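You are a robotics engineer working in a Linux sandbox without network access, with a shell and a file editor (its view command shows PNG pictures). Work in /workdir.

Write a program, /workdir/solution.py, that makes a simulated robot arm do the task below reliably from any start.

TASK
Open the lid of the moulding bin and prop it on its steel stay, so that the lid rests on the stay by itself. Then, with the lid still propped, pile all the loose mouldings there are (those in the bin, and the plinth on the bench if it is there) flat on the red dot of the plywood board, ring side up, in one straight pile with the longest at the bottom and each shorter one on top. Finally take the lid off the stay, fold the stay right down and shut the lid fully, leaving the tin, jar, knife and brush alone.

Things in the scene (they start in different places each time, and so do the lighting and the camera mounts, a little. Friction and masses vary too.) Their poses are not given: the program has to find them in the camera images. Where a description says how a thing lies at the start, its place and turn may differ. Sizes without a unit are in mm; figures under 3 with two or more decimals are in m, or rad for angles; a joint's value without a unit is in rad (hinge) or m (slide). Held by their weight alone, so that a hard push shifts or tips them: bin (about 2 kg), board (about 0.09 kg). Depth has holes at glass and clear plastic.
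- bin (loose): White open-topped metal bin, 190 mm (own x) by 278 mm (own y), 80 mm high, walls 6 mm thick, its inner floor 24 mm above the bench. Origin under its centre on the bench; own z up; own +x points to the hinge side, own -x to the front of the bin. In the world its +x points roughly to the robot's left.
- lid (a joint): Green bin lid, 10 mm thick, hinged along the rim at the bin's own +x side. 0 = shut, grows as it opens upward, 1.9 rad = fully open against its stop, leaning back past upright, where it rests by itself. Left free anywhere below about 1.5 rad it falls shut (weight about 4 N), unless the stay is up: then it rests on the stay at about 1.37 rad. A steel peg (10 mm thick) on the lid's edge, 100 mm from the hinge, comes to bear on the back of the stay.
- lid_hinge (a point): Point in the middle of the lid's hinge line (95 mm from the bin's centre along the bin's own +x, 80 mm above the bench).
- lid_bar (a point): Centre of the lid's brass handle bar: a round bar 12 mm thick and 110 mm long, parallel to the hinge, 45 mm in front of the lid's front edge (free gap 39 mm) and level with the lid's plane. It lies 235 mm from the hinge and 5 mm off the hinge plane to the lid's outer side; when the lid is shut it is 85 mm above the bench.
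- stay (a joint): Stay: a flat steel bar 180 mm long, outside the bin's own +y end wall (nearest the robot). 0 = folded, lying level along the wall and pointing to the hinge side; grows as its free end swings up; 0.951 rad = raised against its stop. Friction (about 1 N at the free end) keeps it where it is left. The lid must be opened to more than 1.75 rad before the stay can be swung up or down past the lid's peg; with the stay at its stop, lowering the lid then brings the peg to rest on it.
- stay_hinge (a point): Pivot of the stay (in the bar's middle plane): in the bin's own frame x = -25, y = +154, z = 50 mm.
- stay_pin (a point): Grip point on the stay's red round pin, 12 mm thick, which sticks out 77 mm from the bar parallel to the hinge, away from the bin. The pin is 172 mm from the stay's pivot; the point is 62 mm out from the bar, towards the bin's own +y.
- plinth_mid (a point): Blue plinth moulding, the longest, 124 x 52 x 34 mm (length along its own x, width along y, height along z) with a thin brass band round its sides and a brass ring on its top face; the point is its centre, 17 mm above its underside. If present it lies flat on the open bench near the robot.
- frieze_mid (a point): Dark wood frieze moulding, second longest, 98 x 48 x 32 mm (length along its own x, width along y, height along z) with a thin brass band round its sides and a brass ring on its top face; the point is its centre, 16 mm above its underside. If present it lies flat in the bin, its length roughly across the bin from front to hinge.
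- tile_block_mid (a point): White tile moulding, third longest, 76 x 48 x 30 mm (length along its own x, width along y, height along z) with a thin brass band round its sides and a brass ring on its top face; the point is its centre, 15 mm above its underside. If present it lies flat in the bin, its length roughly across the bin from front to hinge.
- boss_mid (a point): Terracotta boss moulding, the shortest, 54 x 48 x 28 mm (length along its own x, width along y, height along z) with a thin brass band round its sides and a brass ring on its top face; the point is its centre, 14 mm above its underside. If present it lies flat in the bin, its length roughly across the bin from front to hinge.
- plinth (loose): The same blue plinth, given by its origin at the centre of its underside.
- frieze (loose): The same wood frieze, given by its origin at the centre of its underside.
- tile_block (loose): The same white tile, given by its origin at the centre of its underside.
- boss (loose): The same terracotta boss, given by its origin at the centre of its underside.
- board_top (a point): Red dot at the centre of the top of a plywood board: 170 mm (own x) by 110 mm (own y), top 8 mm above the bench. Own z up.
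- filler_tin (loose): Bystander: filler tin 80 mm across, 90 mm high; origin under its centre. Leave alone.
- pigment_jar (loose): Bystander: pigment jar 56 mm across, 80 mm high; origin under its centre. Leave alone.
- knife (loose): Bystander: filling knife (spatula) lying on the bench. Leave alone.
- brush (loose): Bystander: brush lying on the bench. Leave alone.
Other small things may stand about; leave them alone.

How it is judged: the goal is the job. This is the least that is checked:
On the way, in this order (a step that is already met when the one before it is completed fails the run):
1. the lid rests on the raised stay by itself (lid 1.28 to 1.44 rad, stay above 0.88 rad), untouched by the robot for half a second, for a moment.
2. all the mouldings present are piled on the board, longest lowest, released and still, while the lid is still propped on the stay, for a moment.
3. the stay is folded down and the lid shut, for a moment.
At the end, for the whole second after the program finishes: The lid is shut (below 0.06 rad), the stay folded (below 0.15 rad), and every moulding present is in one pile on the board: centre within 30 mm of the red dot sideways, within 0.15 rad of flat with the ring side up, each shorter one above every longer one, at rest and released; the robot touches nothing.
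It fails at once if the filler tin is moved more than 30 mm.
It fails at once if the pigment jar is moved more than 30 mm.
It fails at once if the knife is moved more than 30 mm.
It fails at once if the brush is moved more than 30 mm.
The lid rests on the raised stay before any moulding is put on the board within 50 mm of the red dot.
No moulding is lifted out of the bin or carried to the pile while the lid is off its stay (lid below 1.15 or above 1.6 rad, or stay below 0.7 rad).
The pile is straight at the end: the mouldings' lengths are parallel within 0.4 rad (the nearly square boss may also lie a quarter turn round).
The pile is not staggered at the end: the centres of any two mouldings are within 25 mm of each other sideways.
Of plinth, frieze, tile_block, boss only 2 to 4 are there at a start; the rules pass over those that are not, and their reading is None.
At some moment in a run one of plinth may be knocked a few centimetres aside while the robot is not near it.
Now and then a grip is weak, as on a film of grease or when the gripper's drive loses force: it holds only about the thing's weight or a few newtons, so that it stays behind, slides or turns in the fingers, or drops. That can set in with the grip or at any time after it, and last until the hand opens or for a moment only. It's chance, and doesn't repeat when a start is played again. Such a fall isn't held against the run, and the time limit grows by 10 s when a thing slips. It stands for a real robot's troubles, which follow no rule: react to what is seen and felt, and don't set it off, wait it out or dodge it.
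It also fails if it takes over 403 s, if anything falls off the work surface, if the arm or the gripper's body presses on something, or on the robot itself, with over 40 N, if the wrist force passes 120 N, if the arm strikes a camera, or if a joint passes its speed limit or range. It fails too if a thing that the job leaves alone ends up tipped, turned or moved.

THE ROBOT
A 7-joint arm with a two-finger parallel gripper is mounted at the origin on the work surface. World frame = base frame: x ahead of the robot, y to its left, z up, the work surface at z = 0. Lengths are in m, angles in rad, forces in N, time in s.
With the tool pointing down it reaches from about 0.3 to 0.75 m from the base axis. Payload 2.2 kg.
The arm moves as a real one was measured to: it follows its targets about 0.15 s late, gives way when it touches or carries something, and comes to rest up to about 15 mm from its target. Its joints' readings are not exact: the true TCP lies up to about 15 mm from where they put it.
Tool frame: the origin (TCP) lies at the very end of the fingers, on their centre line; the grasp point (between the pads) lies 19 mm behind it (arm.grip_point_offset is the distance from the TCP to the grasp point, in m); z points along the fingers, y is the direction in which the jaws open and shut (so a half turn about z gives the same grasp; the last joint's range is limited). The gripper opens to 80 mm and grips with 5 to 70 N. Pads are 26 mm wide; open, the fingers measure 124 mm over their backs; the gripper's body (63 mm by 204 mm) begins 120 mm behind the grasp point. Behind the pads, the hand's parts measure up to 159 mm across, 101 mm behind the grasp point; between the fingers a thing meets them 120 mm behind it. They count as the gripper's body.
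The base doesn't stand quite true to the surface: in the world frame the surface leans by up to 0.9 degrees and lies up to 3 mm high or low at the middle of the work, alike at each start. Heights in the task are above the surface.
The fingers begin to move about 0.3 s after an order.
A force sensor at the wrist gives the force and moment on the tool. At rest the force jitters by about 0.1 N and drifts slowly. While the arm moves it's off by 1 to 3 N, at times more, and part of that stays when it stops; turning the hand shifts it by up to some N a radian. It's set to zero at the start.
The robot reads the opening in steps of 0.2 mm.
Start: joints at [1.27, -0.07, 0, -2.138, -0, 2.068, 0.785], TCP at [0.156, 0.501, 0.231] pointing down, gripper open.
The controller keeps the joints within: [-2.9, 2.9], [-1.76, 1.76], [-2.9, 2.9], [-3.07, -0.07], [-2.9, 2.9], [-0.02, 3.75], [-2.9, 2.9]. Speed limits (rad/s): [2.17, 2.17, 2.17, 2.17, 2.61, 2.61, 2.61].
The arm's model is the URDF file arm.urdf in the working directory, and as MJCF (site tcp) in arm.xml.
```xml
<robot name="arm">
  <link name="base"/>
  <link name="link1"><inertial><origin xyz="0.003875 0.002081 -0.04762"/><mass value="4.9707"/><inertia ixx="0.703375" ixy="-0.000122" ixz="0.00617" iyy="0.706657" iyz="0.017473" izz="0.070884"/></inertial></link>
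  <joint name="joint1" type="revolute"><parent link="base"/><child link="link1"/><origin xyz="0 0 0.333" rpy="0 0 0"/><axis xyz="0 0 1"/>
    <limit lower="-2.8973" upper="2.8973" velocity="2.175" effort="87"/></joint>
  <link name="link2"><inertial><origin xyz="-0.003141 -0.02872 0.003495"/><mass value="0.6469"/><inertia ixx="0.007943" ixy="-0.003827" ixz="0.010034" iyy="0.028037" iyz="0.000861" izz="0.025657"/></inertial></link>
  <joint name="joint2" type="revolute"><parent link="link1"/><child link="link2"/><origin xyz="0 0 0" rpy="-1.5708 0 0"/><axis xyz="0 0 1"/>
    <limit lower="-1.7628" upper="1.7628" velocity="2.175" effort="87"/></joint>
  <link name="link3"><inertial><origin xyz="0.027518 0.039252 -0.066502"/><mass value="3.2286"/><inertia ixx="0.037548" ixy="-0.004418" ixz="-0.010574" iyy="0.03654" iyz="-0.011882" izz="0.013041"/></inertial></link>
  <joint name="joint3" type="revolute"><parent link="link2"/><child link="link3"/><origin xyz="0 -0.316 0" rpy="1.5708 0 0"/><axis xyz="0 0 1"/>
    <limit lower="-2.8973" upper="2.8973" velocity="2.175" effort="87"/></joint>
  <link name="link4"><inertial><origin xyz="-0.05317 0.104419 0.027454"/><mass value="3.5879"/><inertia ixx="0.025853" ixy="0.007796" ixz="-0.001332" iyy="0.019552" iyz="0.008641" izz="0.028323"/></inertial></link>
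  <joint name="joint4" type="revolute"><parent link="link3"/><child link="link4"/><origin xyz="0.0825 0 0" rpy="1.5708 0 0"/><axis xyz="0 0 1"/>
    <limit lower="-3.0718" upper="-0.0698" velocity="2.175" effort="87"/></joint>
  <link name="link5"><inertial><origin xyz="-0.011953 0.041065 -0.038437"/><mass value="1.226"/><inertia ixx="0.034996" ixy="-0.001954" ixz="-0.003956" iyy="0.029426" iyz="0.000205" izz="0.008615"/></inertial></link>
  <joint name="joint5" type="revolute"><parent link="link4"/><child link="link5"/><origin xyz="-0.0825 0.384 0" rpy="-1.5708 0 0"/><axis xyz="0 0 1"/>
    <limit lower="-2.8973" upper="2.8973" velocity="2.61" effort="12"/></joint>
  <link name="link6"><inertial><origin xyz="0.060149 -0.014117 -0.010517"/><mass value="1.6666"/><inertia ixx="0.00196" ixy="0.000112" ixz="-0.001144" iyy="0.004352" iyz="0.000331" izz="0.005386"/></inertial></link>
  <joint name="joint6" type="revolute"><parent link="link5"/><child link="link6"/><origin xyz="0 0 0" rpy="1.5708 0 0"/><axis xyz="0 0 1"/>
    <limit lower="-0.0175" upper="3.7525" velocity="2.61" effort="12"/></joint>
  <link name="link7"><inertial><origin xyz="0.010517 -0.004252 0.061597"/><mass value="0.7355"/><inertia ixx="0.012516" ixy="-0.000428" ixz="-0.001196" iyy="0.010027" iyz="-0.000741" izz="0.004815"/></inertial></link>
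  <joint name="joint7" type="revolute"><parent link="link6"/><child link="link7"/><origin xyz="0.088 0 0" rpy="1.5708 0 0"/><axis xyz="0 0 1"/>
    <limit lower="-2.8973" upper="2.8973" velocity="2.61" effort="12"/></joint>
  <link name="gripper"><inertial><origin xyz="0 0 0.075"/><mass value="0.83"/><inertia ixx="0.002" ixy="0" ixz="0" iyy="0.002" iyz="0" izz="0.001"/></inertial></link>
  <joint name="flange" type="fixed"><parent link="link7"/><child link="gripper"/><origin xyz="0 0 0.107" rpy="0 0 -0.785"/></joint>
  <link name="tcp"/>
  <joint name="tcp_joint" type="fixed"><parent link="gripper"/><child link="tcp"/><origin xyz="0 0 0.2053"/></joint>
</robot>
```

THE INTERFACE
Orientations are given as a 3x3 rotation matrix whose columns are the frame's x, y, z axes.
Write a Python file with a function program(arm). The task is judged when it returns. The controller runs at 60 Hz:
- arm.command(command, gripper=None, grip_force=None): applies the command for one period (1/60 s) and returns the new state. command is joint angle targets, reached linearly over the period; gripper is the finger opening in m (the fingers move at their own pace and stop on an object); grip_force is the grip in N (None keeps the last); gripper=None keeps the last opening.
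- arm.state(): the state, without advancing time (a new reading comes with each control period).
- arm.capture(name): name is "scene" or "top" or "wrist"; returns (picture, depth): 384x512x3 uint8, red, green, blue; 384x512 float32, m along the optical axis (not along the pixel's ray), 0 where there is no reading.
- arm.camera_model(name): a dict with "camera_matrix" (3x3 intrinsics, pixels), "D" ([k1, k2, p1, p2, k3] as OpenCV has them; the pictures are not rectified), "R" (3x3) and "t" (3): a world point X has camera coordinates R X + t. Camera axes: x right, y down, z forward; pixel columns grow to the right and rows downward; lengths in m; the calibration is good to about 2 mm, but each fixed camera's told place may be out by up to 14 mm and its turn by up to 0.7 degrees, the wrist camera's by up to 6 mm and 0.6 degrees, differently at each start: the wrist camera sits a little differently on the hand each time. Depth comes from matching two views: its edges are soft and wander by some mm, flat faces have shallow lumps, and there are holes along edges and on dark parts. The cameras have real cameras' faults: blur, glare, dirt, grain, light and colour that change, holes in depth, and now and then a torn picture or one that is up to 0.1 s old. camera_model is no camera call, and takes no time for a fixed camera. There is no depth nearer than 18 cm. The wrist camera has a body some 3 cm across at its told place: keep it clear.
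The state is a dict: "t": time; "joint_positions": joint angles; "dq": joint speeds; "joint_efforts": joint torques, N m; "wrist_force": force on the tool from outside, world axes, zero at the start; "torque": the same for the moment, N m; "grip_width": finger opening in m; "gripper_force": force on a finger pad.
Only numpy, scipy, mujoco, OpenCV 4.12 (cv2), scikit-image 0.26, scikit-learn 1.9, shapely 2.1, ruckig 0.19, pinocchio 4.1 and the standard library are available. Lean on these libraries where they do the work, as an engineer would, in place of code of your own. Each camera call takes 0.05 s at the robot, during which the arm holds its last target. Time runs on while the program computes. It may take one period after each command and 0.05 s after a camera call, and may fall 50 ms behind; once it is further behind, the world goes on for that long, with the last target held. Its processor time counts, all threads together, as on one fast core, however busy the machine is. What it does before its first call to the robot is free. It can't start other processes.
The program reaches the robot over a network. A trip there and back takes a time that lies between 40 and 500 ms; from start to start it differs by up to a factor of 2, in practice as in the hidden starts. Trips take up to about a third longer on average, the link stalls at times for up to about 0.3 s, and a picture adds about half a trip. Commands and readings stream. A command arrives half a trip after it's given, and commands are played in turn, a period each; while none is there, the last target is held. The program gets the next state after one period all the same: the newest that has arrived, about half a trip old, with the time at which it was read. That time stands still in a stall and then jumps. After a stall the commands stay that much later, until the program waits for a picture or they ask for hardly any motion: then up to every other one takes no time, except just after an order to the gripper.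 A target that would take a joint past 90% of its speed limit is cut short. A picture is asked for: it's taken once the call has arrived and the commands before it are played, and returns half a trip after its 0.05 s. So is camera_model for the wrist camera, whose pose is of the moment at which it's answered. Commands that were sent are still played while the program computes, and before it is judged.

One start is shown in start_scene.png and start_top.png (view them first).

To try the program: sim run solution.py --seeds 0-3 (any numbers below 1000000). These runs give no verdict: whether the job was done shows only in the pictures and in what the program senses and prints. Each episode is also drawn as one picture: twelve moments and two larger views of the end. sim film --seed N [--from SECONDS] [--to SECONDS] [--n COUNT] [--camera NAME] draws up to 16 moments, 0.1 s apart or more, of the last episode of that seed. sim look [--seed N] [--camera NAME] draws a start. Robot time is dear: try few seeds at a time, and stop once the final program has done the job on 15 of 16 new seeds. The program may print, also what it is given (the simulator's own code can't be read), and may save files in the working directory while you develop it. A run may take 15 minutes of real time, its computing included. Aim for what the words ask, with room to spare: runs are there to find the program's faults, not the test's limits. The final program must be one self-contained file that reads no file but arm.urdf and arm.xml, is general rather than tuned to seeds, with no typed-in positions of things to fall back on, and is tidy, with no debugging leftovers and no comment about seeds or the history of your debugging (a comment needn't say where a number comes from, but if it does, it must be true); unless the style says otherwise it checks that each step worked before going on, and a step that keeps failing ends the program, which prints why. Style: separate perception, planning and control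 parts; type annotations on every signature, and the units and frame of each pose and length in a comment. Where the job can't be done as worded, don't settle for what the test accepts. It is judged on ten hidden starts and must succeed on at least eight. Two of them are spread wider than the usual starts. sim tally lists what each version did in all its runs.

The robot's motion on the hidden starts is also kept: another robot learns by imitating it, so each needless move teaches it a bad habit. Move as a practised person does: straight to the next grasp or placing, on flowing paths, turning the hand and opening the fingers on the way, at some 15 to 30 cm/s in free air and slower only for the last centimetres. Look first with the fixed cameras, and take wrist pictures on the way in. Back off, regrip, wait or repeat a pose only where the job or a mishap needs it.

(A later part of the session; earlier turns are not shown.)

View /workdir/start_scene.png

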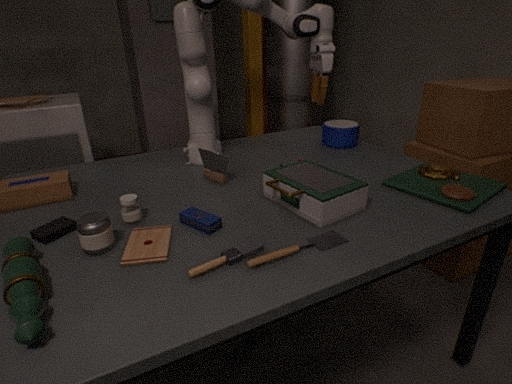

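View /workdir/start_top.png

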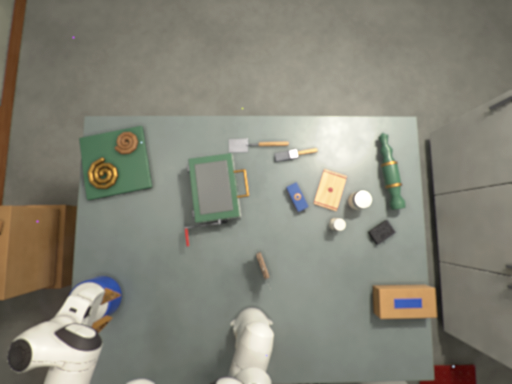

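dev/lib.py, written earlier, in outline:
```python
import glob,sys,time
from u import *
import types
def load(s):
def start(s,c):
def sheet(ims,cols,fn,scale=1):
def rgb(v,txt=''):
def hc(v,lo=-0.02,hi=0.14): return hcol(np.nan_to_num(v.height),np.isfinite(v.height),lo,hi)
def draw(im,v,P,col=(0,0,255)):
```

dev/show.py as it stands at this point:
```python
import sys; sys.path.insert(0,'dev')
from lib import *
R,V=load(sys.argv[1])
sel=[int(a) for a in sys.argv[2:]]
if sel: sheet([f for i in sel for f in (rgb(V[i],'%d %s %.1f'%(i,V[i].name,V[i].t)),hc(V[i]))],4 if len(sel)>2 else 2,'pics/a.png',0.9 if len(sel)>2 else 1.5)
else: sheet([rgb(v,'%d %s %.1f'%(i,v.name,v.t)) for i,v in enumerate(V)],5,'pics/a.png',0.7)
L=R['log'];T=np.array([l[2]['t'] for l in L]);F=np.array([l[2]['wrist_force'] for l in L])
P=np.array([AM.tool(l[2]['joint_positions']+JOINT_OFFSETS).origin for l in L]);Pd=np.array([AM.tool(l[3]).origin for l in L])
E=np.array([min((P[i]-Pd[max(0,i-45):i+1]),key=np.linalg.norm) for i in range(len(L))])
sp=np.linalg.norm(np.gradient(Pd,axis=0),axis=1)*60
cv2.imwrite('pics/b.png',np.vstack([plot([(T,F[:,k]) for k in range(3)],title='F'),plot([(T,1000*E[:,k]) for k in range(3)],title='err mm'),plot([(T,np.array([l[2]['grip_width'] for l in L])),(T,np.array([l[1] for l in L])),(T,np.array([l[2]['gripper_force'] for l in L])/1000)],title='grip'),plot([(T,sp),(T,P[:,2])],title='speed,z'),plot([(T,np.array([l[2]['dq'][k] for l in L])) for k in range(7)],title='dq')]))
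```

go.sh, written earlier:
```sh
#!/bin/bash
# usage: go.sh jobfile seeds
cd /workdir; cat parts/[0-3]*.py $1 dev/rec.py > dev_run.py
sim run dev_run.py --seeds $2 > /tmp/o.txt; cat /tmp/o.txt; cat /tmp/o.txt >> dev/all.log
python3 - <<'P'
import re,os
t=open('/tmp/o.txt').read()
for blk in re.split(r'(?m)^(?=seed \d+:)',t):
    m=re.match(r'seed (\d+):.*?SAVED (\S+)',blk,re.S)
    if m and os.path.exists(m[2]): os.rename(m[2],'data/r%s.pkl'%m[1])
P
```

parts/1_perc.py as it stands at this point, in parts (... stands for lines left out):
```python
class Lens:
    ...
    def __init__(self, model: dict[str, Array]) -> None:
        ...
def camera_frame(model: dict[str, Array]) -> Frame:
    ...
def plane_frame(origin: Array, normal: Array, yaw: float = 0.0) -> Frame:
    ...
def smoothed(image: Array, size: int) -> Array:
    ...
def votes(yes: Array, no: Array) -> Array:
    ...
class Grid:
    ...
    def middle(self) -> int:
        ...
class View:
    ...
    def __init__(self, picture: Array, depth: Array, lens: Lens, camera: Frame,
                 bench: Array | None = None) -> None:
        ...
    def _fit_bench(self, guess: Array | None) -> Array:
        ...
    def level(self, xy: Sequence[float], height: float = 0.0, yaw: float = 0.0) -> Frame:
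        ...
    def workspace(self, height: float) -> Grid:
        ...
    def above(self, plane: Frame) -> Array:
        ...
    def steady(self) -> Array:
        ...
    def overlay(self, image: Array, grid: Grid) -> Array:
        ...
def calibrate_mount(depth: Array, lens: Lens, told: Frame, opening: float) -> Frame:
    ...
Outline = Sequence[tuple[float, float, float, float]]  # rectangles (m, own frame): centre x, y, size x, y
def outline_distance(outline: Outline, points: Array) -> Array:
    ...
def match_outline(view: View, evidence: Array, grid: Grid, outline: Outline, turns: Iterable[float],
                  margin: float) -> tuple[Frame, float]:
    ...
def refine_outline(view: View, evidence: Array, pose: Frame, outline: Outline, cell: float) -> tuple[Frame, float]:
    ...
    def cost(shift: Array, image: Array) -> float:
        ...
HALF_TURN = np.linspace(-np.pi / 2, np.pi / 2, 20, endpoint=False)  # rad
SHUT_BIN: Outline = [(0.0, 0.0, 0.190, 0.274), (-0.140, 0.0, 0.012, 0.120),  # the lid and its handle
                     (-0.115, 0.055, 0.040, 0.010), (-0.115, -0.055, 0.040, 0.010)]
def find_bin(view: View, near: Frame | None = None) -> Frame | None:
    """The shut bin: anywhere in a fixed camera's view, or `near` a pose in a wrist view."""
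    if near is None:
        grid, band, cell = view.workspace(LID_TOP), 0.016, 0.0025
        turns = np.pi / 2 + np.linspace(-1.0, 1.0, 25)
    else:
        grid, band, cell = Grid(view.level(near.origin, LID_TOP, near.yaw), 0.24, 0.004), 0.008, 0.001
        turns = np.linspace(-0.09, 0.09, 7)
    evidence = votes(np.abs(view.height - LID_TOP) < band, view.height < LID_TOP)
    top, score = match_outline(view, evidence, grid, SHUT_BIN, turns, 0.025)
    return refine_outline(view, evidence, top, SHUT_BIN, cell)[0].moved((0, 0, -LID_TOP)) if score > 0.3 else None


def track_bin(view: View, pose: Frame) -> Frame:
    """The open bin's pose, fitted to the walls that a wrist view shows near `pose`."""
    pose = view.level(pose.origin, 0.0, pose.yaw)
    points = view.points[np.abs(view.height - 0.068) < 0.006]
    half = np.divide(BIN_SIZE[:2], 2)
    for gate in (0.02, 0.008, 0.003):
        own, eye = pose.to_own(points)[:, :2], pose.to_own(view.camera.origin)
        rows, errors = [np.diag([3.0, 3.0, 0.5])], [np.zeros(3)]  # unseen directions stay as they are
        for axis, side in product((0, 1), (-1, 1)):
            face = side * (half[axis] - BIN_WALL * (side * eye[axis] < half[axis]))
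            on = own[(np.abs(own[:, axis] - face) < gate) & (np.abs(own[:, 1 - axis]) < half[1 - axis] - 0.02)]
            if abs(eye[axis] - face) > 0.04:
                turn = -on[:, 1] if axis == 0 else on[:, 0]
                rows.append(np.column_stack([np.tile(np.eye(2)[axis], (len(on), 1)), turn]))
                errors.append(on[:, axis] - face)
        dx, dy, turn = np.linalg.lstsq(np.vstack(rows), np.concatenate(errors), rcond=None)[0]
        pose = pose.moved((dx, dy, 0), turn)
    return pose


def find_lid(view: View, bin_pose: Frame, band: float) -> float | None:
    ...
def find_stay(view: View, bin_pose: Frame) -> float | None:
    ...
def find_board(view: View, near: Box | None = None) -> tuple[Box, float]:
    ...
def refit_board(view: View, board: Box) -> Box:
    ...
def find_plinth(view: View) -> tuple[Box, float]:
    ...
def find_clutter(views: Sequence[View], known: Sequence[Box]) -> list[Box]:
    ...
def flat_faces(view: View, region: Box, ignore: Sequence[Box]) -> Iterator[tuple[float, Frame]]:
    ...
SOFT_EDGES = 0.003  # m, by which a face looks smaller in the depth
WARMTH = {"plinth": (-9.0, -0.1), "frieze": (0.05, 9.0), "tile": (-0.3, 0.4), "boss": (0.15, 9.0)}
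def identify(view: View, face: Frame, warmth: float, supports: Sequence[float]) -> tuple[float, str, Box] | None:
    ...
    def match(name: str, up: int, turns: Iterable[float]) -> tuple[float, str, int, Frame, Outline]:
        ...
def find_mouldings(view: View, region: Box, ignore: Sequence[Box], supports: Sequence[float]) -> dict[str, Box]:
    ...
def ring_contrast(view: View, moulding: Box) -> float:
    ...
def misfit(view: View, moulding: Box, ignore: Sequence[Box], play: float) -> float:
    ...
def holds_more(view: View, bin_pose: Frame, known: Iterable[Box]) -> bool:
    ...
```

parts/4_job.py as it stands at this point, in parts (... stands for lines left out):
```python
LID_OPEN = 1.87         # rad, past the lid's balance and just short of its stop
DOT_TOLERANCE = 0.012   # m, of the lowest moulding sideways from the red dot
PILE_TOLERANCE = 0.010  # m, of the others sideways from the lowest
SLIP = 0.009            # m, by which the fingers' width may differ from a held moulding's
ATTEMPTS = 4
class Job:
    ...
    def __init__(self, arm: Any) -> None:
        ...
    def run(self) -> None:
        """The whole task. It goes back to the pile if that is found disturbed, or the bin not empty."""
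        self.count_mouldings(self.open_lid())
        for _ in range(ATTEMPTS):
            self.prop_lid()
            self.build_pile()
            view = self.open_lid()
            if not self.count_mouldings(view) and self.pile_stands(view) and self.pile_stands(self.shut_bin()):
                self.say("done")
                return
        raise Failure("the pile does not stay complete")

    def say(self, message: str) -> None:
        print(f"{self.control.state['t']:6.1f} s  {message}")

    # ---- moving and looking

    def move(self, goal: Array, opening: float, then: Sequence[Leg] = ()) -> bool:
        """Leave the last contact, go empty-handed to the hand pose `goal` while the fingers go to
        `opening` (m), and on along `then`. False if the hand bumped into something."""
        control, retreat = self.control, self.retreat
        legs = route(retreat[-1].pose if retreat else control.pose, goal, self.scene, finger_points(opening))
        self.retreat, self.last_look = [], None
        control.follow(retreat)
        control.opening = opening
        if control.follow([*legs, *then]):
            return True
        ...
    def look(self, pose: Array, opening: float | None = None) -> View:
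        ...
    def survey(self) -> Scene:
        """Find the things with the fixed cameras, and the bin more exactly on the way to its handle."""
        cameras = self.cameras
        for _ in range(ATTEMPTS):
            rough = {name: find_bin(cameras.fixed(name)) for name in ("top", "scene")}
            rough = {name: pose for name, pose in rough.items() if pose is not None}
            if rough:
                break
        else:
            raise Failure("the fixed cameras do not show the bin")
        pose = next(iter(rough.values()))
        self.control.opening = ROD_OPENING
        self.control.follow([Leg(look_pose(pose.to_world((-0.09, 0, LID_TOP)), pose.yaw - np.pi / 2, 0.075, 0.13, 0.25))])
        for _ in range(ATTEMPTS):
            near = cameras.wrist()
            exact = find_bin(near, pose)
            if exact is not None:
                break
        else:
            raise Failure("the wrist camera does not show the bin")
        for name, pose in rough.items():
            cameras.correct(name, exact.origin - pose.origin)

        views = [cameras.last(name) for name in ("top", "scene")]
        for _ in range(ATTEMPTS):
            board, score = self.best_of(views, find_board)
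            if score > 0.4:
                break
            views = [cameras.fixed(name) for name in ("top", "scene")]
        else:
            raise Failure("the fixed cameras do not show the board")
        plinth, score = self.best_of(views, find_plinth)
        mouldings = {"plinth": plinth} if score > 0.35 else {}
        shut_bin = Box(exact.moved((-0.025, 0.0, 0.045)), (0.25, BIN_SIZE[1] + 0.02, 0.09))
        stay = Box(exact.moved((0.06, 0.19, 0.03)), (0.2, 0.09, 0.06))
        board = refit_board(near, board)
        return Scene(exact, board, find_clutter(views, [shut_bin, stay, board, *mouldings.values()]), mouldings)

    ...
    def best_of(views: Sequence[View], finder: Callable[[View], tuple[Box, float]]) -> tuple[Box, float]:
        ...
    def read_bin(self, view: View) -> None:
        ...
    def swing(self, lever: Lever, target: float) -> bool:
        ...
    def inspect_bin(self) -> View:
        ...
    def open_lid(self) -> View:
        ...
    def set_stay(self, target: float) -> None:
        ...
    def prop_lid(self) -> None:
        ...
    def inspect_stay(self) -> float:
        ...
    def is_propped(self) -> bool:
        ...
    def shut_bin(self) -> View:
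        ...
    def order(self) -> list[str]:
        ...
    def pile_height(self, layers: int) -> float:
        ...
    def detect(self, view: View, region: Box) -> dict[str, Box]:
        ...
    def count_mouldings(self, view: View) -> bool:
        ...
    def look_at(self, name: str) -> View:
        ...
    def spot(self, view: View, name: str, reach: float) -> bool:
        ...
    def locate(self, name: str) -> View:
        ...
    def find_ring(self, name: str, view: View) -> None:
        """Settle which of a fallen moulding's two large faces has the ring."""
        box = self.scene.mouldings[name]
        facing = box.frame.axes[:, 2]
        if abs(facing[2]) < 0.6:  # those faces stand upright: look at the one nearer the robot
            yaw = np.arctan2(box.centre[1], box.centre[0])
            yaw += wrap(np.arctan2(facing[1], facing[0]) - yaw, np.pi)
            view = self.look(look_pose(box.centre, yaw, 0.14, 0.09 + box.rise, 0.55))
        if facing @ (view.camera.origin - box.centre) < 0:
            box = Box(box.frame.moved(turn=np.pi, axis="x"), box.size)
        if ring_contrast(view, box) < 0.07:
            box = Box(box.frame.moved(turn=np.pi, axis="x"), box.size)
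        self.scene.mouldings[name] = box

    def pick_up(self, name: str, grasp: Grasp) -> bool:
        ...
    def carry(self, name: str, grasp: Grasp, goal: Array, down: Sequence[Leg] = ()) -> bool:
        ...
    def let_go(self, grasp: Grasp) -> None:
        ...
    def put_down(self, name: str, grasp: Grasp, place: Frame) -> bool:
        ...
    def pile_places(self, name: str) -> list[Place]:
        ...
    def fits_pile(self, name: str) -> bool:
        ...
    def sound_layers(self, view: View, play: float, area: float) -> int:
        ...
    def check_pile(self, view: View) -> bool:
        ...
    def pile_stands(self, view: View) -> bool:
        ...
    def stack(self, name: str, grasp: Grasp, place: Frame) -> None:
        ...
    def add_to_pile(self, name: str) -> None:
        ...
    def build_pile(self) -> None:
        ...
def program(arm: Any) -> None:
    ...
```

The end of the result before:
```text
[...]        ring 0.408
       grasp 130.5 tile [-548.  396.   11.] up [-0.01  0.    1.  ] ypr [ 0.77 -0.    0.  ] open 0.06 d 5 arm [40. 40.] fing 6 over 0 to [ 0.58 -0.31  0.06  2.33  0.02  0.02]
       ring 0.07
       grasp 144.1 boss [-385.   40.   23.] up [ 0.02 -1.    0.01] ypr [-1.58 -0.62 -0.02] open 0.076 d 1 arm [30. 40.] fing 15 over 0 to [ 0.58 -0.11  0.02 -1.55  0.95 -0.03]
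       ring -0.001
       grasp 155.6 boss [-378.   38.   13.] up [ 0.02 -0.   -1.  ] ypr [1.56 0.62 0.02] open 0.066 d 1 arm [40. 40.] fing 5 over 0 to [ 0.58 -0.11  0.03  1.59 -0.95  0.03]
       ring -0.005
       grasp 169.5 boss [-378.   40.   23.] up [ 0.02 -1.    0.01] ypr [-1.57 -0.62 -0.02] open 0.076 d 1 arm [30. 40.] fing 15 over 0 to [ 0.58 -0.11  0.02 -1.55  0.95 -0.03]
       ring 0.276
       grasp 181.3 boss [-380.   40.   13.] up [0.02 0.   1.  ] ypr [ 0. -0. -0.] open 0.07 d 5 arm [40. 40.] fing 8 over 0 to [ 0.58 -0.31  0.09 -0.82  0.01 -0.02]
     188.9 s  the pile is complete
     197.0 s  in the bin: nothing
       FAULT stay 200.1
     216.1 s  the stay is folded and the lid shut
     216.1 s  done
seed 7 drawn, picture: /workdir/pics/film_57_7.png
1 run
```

```bash
cd /workdir && rm -f data/run_*.pkl; sim film --seed 7 --from 20 --to 42 --n 12 --camera top; cat > /tmp/c.py <<'E'
import sys; sys.path.insert(0,'dev')
from lib import *
for s in sys.argv[1:]:
    R,V=load(s);b=find_bin(V[3],find_bin(V[1]));vs=[]
    for k in (1,2):
        fb=find_bin(V[k]);v=V[k];n,im,dep,st=R['shots'][k]
        vs.append(View(im,dep,v.lens,Frame(v.camera.origin+b.origin-fb.origin,v.camera.axes)))
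    print(s,[(p.centre.round(3),round(p.frame.yaw,2),round(sc,2)) for p,sc in map(find_plinth,vs)])
    if len(sys.argv)==2:
        for c in R['clutter']: print(c[0].round(3),np.round(c[2],3))
        print([(i,v.name,round(v.t,1),find_lid(v,b,0.008 if v.name=='wrist' else 0.015)) for i,v in enumerate(V)])
E
OMP_NUM_THREADS=1 python3 /tmp/c.py 7; grep -A12 "^seed 7" dev/all.log | grep -A12 "ran (7\|ran (6" | head -40
```

```text
picture: /workdir/pics/part_2_7.png
7 [(array([ 0.445, -0.231,  0.021]), -0.29, 0.74), (array([ 0.432, -0.222,  0.021]), -0.32, 0.78)]
[ 0.103 -0.657  0.048] [0.137 0.259 0.083]
[0.148 0.622 0.064] [0.189 0.107 0.121]
[ 0.248 -0.044  0.058] [0.139 0.047 0.107]
[ 0.399 -0.584  0.022] [0.081 0.13  0.034]
[ 0.447 -0.39   0.048] [0.065 0.041 0.087]
[ 0.623 -0.633  0.044] [0.248 0.077 0.079]
[0.671 0.618 0.025] [0.21  0.309 0.045]
[ 0.673 -0.453  0.052] [0.085 0.075 0.096]
[ 0.757 -0.258  0.016] [0.199 0.054 0.024]
[ 0.795 -0.031  0.015] [0.033 0.133 0.023]
[(0, 'wrist', 0.5, None), (1, 'top', 0.9, 0.0), (2, 'scene', 1.3, 0.06), (3, 'wrist', 4.2, 0.02), (4, 'wrist', 12.1, 1.9000000000000001), (5, 'wrist', 18.1, 1.9000000000000001), (6, 'wrist', 26.1, None), (7, 'scene', 26.5, 1.44), (8, 'wrist', 32.4, None), (9, 'wrist', 35.1, 1.36), (10, 'wrist', 42.6, None), (11, 'wrist', 45.7, 1.3800000000000001), (12, 'wrist', 53.2, None), (13, 'wrist', 61.3, 1.9000000000000001), (14, 'wrist', 66.7, 1.9000000000000001), (15, 'wrist', 74.9, 0.02)]
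seed 3: ran (73.53 s, 0.97 s of it while the program computed)
  peaks (forces smoothed over 0.04 s; joint_speed as a share of its limit): {'wrist_N': 6.14, 'joint_speed': 0.6}
  printed:
--
seed 7: ran (76.46 s, 1.1 s of it while the program computed)
  peaks (forces smoothed over 0.04 s; joint_speed as a share of its limit): {'wrist_N': 6.26, 'joint_speed': 0.57}
  printed:
       bin [0.56 0.28 0.  ] 0.15 board [-574.   68.    2.]
      11.4 s  in the bin: tile, boss
      25.7 s  the lid rests on the stay
       spot 25.7 plinth True moved 58
       grasp plinth [-462.  246.   15.] up [0.02 0.01 1.  ] ypr [-0.3  -0.   -0.01] open 0.064 d 9 arm [40. 40.] fing 5 over 0 to [ 0.58 -0.31  0.02 -0.42  0.   -0.01]
       piled plinth [-1.9  1.9 21.2] -0.009 True
      32.0 s  the plinth is on the pile
       grasp tile [-28.  -4.  40.] up [-0.02 -0.    1.  ] ypr [ 0.15 -0.    0.15] open 0.056 d 1 arm [15. 23.] fing 3 over 0 to [ 0.58 -0.3   0.06 -0.42  0.   -0.01]
       piled tile [-1.6  1.7 53.3] 0.006 True
      42.2 s  the tile is on the pile
--
seed 8: ran (68.63 s, 0.96 s of it while the program computed)
  peaks (forces smoothed over 0.04 s; joint_speed as a share of its limit): {'wrist_N': 6.03, 'joint_speed': 0.69}
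  printed:
       bin [0.58 0.14 0.  ] 0.04 board [-243.  -27.    3.]
--
seed 7: stopped at 217.01 s: the program stopped with an error, or used up its computing time (217.01 s, 4.33 s of it while the program computed)
  peaks (forces smoothed over 0.04 s; joint_speed as a share of its limit): {'wrist_N': 13.45, 'joint_speed': 0.75}
  printed:
    Traceback (most recent call last):
      File "/workdir/dev_run.py", line 1714, in program
        _pk.dump(REC,open(name,'wb')); print('SAVED',name)
        ~~~~~~~~^^^^^^^^^^^^^^^^^^^^^
    OSError: [Errno 27] File too large
```

View /workdir/pics/part_2_7.png

```bash
cd /workdir && OMP_NUM_THREADS=1 python3 /tmp/c.py 3 4 5 6 8 9 10 11 12 13 14 15 16 17 18 19 20; OMP_NUM_THREADS=1 python3 dev/show.py 7 1 2 6 7
```

View /workdir/pics/a.png

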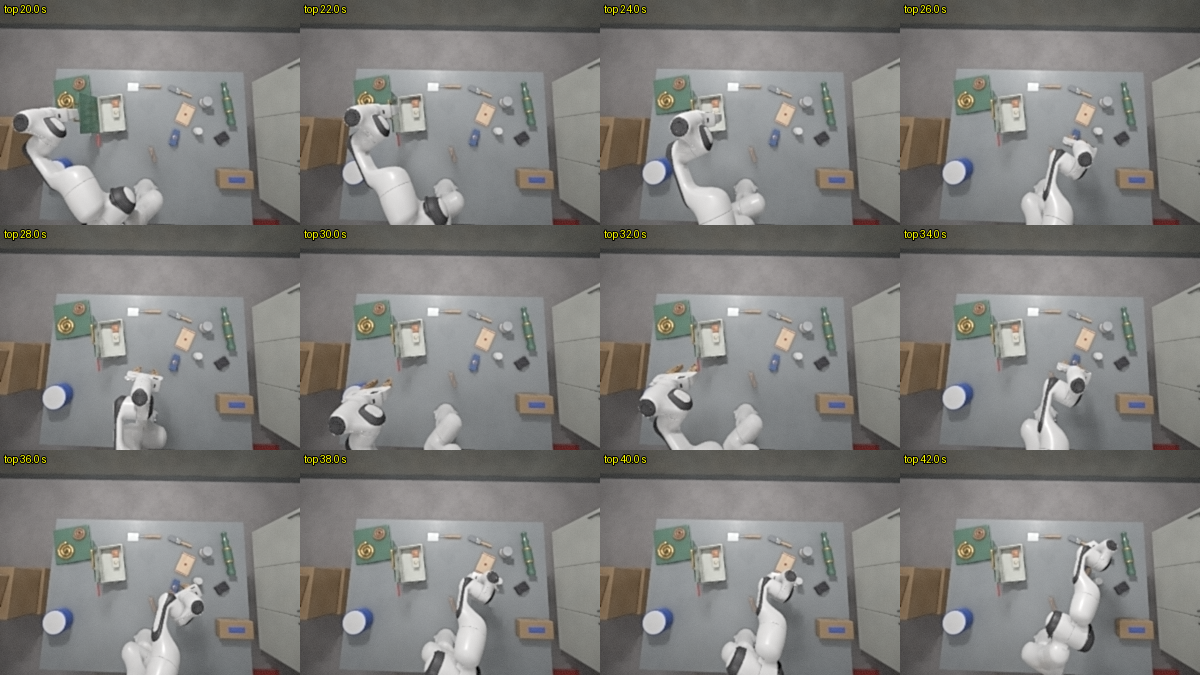

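```text
3 [(array([ 0.483, -0.196,  0.026]), 0.05, 0.73), (array([ 0.481, -0.199,  0.024]), 0.0, 0.76)]
4 [(array([ 0.434, -0.097,  0.021]), -0.08, 0.68), (array([ 0.45 , -0.1  ,  0.021]), -0.09, 0.58)]
5 [(array([ 0.05 , -0.5  ,  0.028]), -0.47, 0.03), (array([ 1.05 , -0.455,  0.016]), 1.1, 0.16)]
6 [(array([ 0.542, -0.132,  0.026]), 0.28, 0.66), (array([ 1.04 , -0.45 ,  0.018]), 1.1, 0.18)]
8 [(array([ 0.497, -0.217,  0.021]), -0.54, 0.65), (array([ 0.487, -0.219,  0.023]), -0.5, 0.67)]
9 [(array([ 0.505, -0.218,  0.021]), -0.42, 0.69), (array([ 0.499, -0.22 ,  0.017]), -0.39, 0.72)]
10 [(array([ 0.429, -0.048,  0.02 ]), 0.36, 0.61), (array([ 0.44 , -0.049,  0.02 ]), 0.32, 0.6)]
11 [(array([ 0.418, -0.078,  0.024]), -0.03, 0.66), (array([ 0.405, -0.082,  0.024]), -0.0, 0.69)]
12 [(array([ 0.52 , -0.078,  0.021]), 0.16, 0.64), (array([ 0.53 , -0.08 ,  0.024]), 0.12, 0.61)]
13 [(array([ 0.439, -0.12 ,  0.02 ]), -0.08, 0.65), (array([ 0.442, -0.115,  0.023]), -0.08, 0.73)]
14 [(array([ 0.494, -0.205,  0.024]), -0.25, 0.64), (array([ 0.505, -0.206,  0.019]), -0.28, 0.75)]
15 [(array([ 0.423, -0.033,  0.023]), 0.29, 0.6), (array([ 0.442, -0.041,  0.021]), 0.31, 0.5)]
16 [(array([0.077, 0.446, 0.025]), 0.91, 0.03), (array([ 1.045, -0.45 ,  0.01 ]), 1.1, 0.18)]
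17 [(array([ 0.482, -0.296,  0.021]), -0.0, 0.63), (array([ 0.495, -0.296,  0.022]), -0.0, 0.72)]
18 [(array([ 0.502, -0.18 ,  0.02 ]), 0.19, 0.65), (array([ 1.039, -0.436,  0.014]), 1.02, 0.18)]
19 [(array([ 0.05 , -0.5  ,  0.025]), -0.47, 0.03), (array([ 1.05 , -0.48 ,  0.014]), 1.1, 0.13)]
20 [(array([ 0.385, -0.18 ,  0.027]), -0.38, 0.68), (array([ 0.387, -0.174,  0.021]), -0.37, 0.74)]
```

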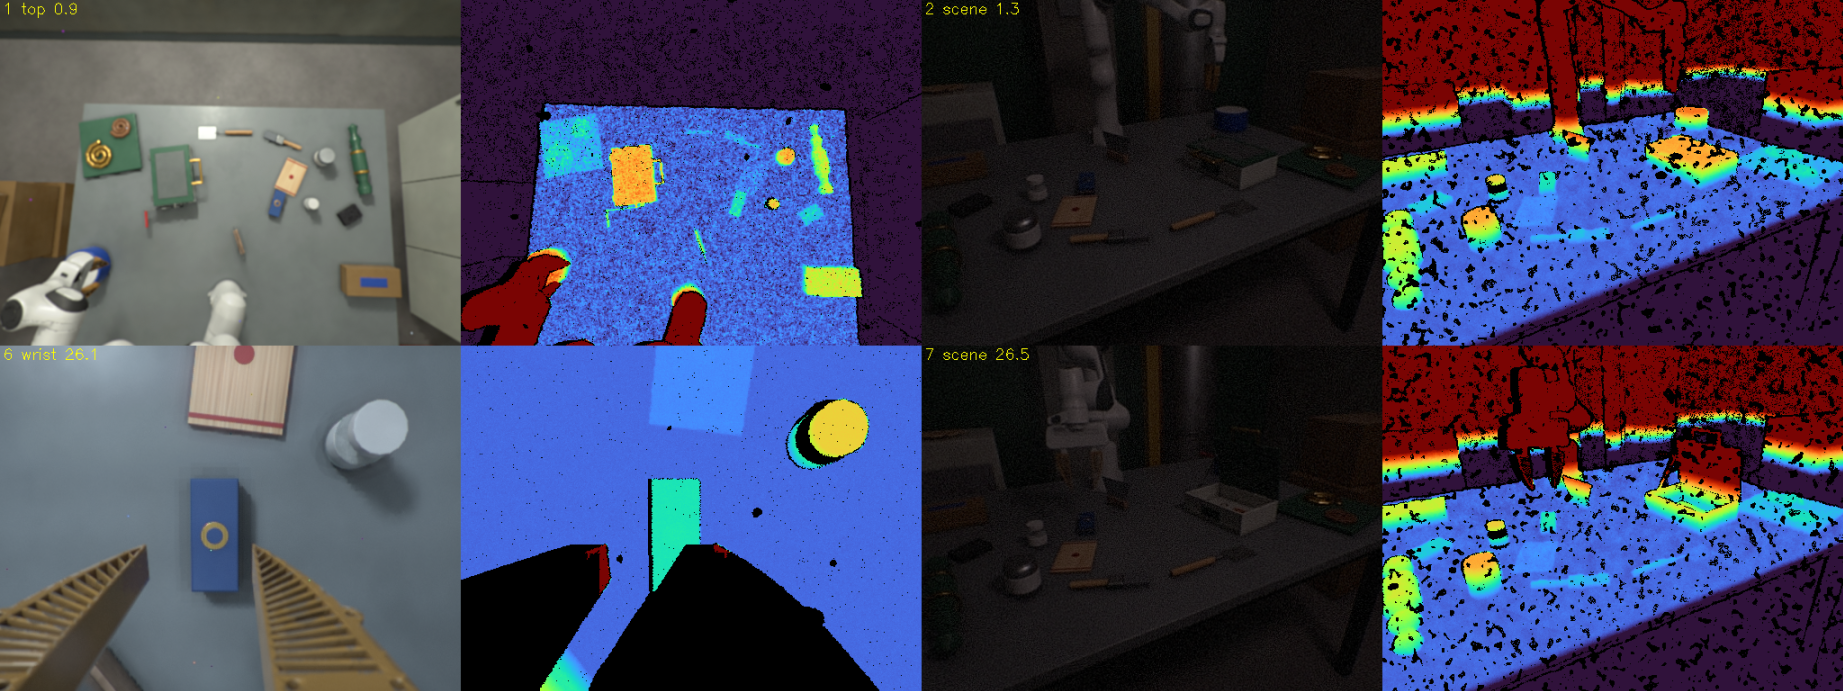

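```bash
cd /workdir && cat > dev/surv.py <<'E'

def _run(s):
    c=s.cameras
    for n in ('top','scene'): print('  corr',n,(1000*(c.poses[n].origin-camera_frame(REC['models'][n]).origin)).round())
    print('  board',s.scene.board.centre.round(3),{k:v.centre.round(3) for k,v in s.scene.mouldings.items()})
    for b in s.scene.clutter: print('    ',b.centre.round(3),np.round(b.size,3))
    for i in range(4): print('  ',[(lambda p:p and (1000*(p.origin-s.scene.bin.origin)).round()[:2])(find_bin(c.fixed(n))) for n in ('top','scene')])
Job.run=_run
E
cp data/r7.pkl data/r7a.pkl; dev/go.sh dev/surv.py 7 | grep -v -e SAVED -e printed
```

```text
seed 7: ran (9.29 s, 0.74 s of it while the program computed)
  peaks (forces smoothed over 0.04 s; joint_speed as a share of its limit): {'wrist_N': 1.9, 'joint_speed': 0.25}
      corr top [2. 3. 2.]
      corr scene [-23.  -2.  -6.]
      board [ 0.582 -0.3    0.008] {'plinth': array([ 0.445, -0.231,  0.021])}
         [ 0.101 -0.655  0.048] [0.142 0.258 0.083]
         [0.143 0.618 0.064] [0.175 0.108 0.121]
         [ 0.237 -0.05   0.058] [0.157 0.045 0.107]
         [ 0.388 -0.585  0.022] [0.106 0.138 0.034]
         [ 0.436 -0.39   0.048] [0.059 0.057 0.087]
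         [ 0.617 -0.633  0.044] [0.269 0.08  0.079]
         [0.652 0.61  0.025] [0.206 0.328 0.045]
         [ 0.666 -0.454  0.052] [0.087 0.086 0.096]
         [ 0.748 -0.259  0.016] [0.203 0.07  0.024]
         [ 0.778 -0.032  0.013] [0.132 0.024 0.02 ]
       [array([0., 0.]), array([-53., -40.])]
       [array([-0., -0.]), array([1., 1.])]
       [array([ 0., -0.]), array([ 30., -26.])]
       [array([ 0., -0.]), array([ -8., -34.])]
seed 7 drawn, picture: /workdir/pics/film_58_7.png
1 run
```

```bash
cd /workdir && cat > /tmp/d.py <<'E'
import sys; sys.path.insert(0,'dev')
from lib import *
def wall(view,pose):
    body=Box(pose.moved((0,0,0.04)),(*BIN_SIZE[:2],0.3))
    pts=view.points[view.steady()&(np.abs(view.height-0.04)<0.025)].astype(float)
    pts=pts[body.distance(pts)<0.04]
    r=optimize.least_squares(lambda s:body.distance(pts+(*s,0)),np.zeros(2),bounds=(-.035,.035),loss='cauchy',f_scale=0.004)
    return np.array([*r.x,0]),len(pts),np.median(abs(r.fun))
for s in sys.argv[1:]:
    R,V=load(s);b=find_bin(V[3],find_bin(V[1]));ot=b.origin-find_bin(V[1]).origin
    pt,st=find_plinth(V[1]);o=[]
    for k,v in enumerate(V):
        if v.name!='scene': continue
        t=time.process_time();w,n,m=wall(v,b);t=time.process_time()-t
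        if k==2 or s=='7':
            fb=find_bin(v);ob=b.origin-fb.origin if fb else np.full(3,np.nan);ps,ss=find_plinth(v)
            o.append('outline %s wall %s n%d m%.1f t%.2f'%((1000*ob).round(),(1000*w[:2]).round(),n,1000*m,t)+(' need %s'%(1000*(pt.centre+ot-ps.centre)).round()[:2] if min(st,ss)>.45 else ''))
        else: o.append('later %s'%(1000*w[:2]).round())
    print(s,'top',(1000*ot).round(),'\n      '.join(o) if s=='7' else ' | '.join(o))
E
OMP_NUM_THREADS=1 python3 /tmp/d.py 3 4 5 6 7 7a 8 9 10 11 12 13 14 15 16 17 18 19 20
```

```text
3 top [-2. 10. -3.] outline [-21.   2.  12.] wall [ 2. -2.] n1210 m1.4 t0.01 need [-20.   5.] | later [1. 2.]
4 top [ 5. -2. 12.] outline [  1.   6. -12.] wall [9. 0.] n999 m1.4 t0.00 need [-16.   9.] | later [8. 3.]
5 top [-1. -1. 12.] outline [-5.  9. -0.] wall [0. 3.] n1134 m1.3 t0.00
6 top [5. 6. 0.] outline [-9.  8. -0.] wall [-0.  0.] n1232 m1.4 t0.00 | later [-4.  5.]
7 top [2. 3. 2.] outline [-23.  -2.  -6.] wall [ 1. -9.] n1082 m1.4 t0.01 need [ 9. -9.]
      outline [30. 38. -7.] wall [ 1. -9.] n1101 m1.5 t0.00 need [-13.  -2.]
      outline [-24.  -3.  -6.] wall [ 1. -9.] n1076 m1.6 t0.00 need [ 6. -9.]
      outline [-52.  25.  -6.] wall [ 2. -9.] n1071 m1.4 t0.00 need [ 4. -9.]
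      outline [-14.  32.  -6.] wall [ 1. -9.] n1184 m1.4 t0.01 need [ 7. -9.]
7a top [2. 3. 2.] outline [-6. -1. -7.] wall [ 1. -9.] n1112 m1.4 t0.01 need [  7. -10.] | later [-1. -8.]
8 top [-3.  5. -2.] outline [-39.   3.  15.] wall [-11.  -2.] n1272 m1.4 t0.01 need [-29.   4.] | later [-13.  -0.]
9 top [-12.  -6.  -2.] outline [-16.  -0.  -3.] wall [10. -4.] n1261 m1.2 t0.01 need [-10.   2.] | later [ 8. -1.]
10 top [ 0. -0.  1.] outline [-11.  -5.  -1.] wall [ -4. -11.] n1113 m1.3 t0.01 need [-22.  -4.] | later [-7. -9.]
11 top [16. -3.  1.] outline [-17.  10.   3.] wall [10.  6.] n1079 m1.7 t0.01 need [-5. 14.] | later [ 9. 10.]
12 top [-4. -8.  8.] outline [-9.  4. 20.] wall [-2. -3.] n1321 m1.2 t0.01 need [-20.   8.] | later [-3.  2.]
13 top [-11. -10.  -1.] outline [3. 2. 8.] wall [ 7. -8.] n1168 m1.5 t0.01 need [ 0. -2.] | later [ 6. -5.]
14 top [  3. -12.   1.] outline [-1. -0. -1.] wall [ 6. -4.] n1419 m1.1 t0.01 need [-12.   1.] | later [ 4. -0.]
15 top [-2. -6.  2.] outline [-4.  2.  6.] wall [-1. -3.] n1100 m1.4 t0.00 need [-23.  11.] | later [-2. -1.]
16 top [7. 8. 4.] outline [-18.  -7.   9.] wall [ -7. -11.] n1123 m1.3 t0.01
17 top [ 13. -14.   5.] outline [-11.   3.   3.] wall [-3. -2.] n1232 m1.4 t0.01 need [-23.   2.] | later [-4.  1.]
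18 top [-4. -6. 11.] outline [-25.  -1.   9.] wall [-10.  -8.] n993 m1.4 t0.01 | later [-10.  -6.]
19 top [ -8. -16.  14.] outline [ 7.  1. -1.] wall [12. -6.] n1268 m1.4 t0.01
20 top [ 2. 10. -6.] outline [-12.   7.   5.] wall [-5.  2.] n1115 m1.1 t0.01 need [-14.   1.] | later [-5.  6.]
```

```bash
cd /workdir && python3 - <<'E'
p='parts/1_perc.py';s=open(p).read()
s=s.replace("turns = np.linspace(-0.09, 0.09, 7)","turns = np.linspace(-0.18, 0.18, 11)")
s=s.replace('''def track_bin(''','''def wall_offset(view: View, bin_pose: Frame) -> Array:
    """The shift (m) of an oblique fixed view that brings what it shows of the shut bin's walls to their place."""
    walls = Box(bin_pose, (*BIN_SIZE[:2], 1.0))
    points = view.points[view.steady() & (np.abs(view.height - 0.04) < 0.025)].astype(float)
    points = points[walls.distance(points) < 0.04]
    shift = np.zeros(2)
    if len(points) > 100:
        shift = optimize.least_squares(lambda xy: walls.distance(points + (*xy, 0.0)), shift,
                                       bounds=(-0.035, 0.035), loss="cauchy", f_scale=0.004).x
    return bin_pose.origin - view.level(bin_pose.origin).origin + (*shift, 0.0)


def track_bin(''')
open(p,'w').write(s)
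p='parts/4_job.py';s=open(p).read()
old=s[s.index("        for _ in range(ATTEMPTS):\n            rough ="):s.index("        for _ in range(ATTEMPTS):\n            board, score")]
new='''        for _ in range(ATTEMPTS):
            top, side = cameras.fixed("top"), cameras.fixed("scene")
            from_top = find_bin(top)
            rough = from_top or find_bin(side)
            if rough is not None:
                break
        else:
            raise Failure("the fixed cameras do not show the bin")
        self.control.opening = ROD_OPENING
        pose = look_pose(rough.to_world((-0.09, 0, LID_TOP)), rough.yaw - np.pi / 2, 0.075, 0.13, 0.25)
        self.control.follow([Leg(pose)])
        for _ in range(ATTEMPTS):
            near = cameras.wrist()
            exact = find_bin(near, rough)
            if exact is not None:
                break
        else:
            raise Failure("the wrist camera does not show the bin")
        cameras.correct("scene", wall_offset(side, exact))
        if from_top is not None and np.linalg.norm(exact.origin - from_top.origin) < 0.035:
            cameras.correct("top", exact.origin - from_top.origin)

        views = [cameras.last(name) for name in ("top", "scene")]
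'''
s=s.replace(old,new)
s=s.replace("ring_contrast(view, box) < 0.07","ring_contrast(view, box) < 0.11")
open(p,'w').write(s)
E
cat > /tmp/e.py <<'E'
import sys; sys.path.insert(0,'dev')
from lib import *
for s in sys.argv[1:]:
    R,V=load(s);b=find_bin(V[3],find_bin(V[1]));o=[]
    for k in (1,2,3):
        v=V[k];g=Grid(b.moved((0,0,.09)),0.07,.003);h=v.overlay(np.isnan(v.depth).astype(np.float32),g).mean()
        o.append('%s b%d lidb%d hole%.2f'%(v.name,np.median(v.colour),np.median(v.overlay(v.colour,g)),h))
    n,im,dep,st=R['shots'][2];v=V[2];v=View(im,dep,v.lens,Frame(v.camera.origin+wall_offset(v,b),v.camera.axes))
    ot=b.origin-find_bin(V[1]).origin;bt=find_board(V[1])[0].centre+ot;bs,sc=find_board(v)
    lid=[find_lid(View(*R['shots'][i][1:3],v.lens,v.camera),b,.015) for i,w in enumerate(V) if w.name=='scene' and i>2]
    print(s,' | '.join(o),'board',(1000*(bs.centre-bt)).round(),round(sc,2),np.round(np.array(lid,float),2))
E
OMP_NUM_THREADS=1 python3 /tmp/e.py 3 4 5 6 7a 8 9 10 11 12 13 14 15 16 17 18 19 20
```

```text
3 top b120 lidb169 hole0.01 | scene b53 lidb76 hole0.01 | wrist b100 lidb111 hole0.01 board [ 2. -3. -2.] 0.64 [1.36]
4 top b110 lidb85 hole0.01 | scene b28 lidb24 hole0.06 | wrist b125 lidb103 hole0.00 board [11. -2.  1.] 0.73 [1.36]
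5 top b130 lidb163 hole0.01 | scene b35 lidb61 hole0.00 | wrist b84 lidb92 hole0.00 board [14. -3.  1.] 0.71 []
6 top b107 lidb83 hole0.01 | scene b44 lidb52 hole0.00 | wrist b124 lidb139 hole0.00 board [ 7. -2. -5.] 0.84 [1.34]
7a top b112 lidb121 hole0.01 | scene b16 lidb20 hole0.17 | wrist b104 lidb102 hole0.01 board [-0. -8. -3.] 0.62 [1.34]
8 top b45 lidb64 hole0.01 | scene b67 lidb98 hole0.03 | wrist b109 lidb116 hole0.00 board [ 3. -1.  2.] 0.59 [1.38]
9 top b170 lidb230 hole0.02 | scene b52 lidb97 hole0.01 | wrist b116 lidb131 hole0.02 board [ 5. -1. -3.] 0.62 [1.36]
10 top b134 lidb169 hole0.01 | scene b33 lidb75 hole0.00 | wrist b126 lidb146 hole0.01 board [ 8. -6.  2.] 0.59 [1.36]
11 top b182 lidb205 hole0.01 | scene b23 lidb33 hole0.04 | wrist b121 lidb114 hole0.00 board [ 6. -5.  0.] 0.65 [1.36]
12 top b137 lidb144 hole0.02 | scene b58 lidb60 hole0.07 | wrist b81 lidb78 hole0.01 board [ 7. -4.  5.] 0.68 [1.38]
13 top b89 lidb149 hole0.01 | scene b55 lidb86 hole0.01 | wrist b120 lidb142 hole0.02 board [ 2. -2.  2.] 0.62 [1.36]
14 top b107 lidb120 hole0.02 | scene b46 lidb58 hole0.01 | wrist b110 lidb113 hole0.00 board [ 0. -1. -3.] 0.66 [1.34]
15 top b115 lidb136 hole0.01 | scene b22 lidb28 hole0.11 | wrist b121 lidb119 hole0.00 board [ 4.  1. -2.] 0.51 [1.36]
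16 top b123 lidb141 hole0.01 | scene b34 lidb40 hole0.04 | wrist b116 lidb114 hole0.00 board [ 4. -1. -9.] 0.62 []
17 top b118 lidb147 hole0.00 | scene b35 lidb65 hole0.00 | wrist b87 lidb92 hole0.00 board [ 7. -0.  2.] 0.71 [1.38]
18 top b212 lidb169 hole0.01 | scene b20 lidb27 hole0.13 | wrist b79 lidb96 hole0.00 board [ 8. -4.  1.] 0.65 [1.34]
19 top b81 lidb91 hole0.02 | scene b55 lidb67 hole0.00 | wrist b80 lidb75 hole0.01 board [ 6. -1.  2.] 0.65 []
20 top b121 lidb160 hole0.01 | scene b17 lidb21 hole0.12 | wrist b78 lidb74 hole0.00 board [ 1.  1. -3.] 0.5 [1.36]
```

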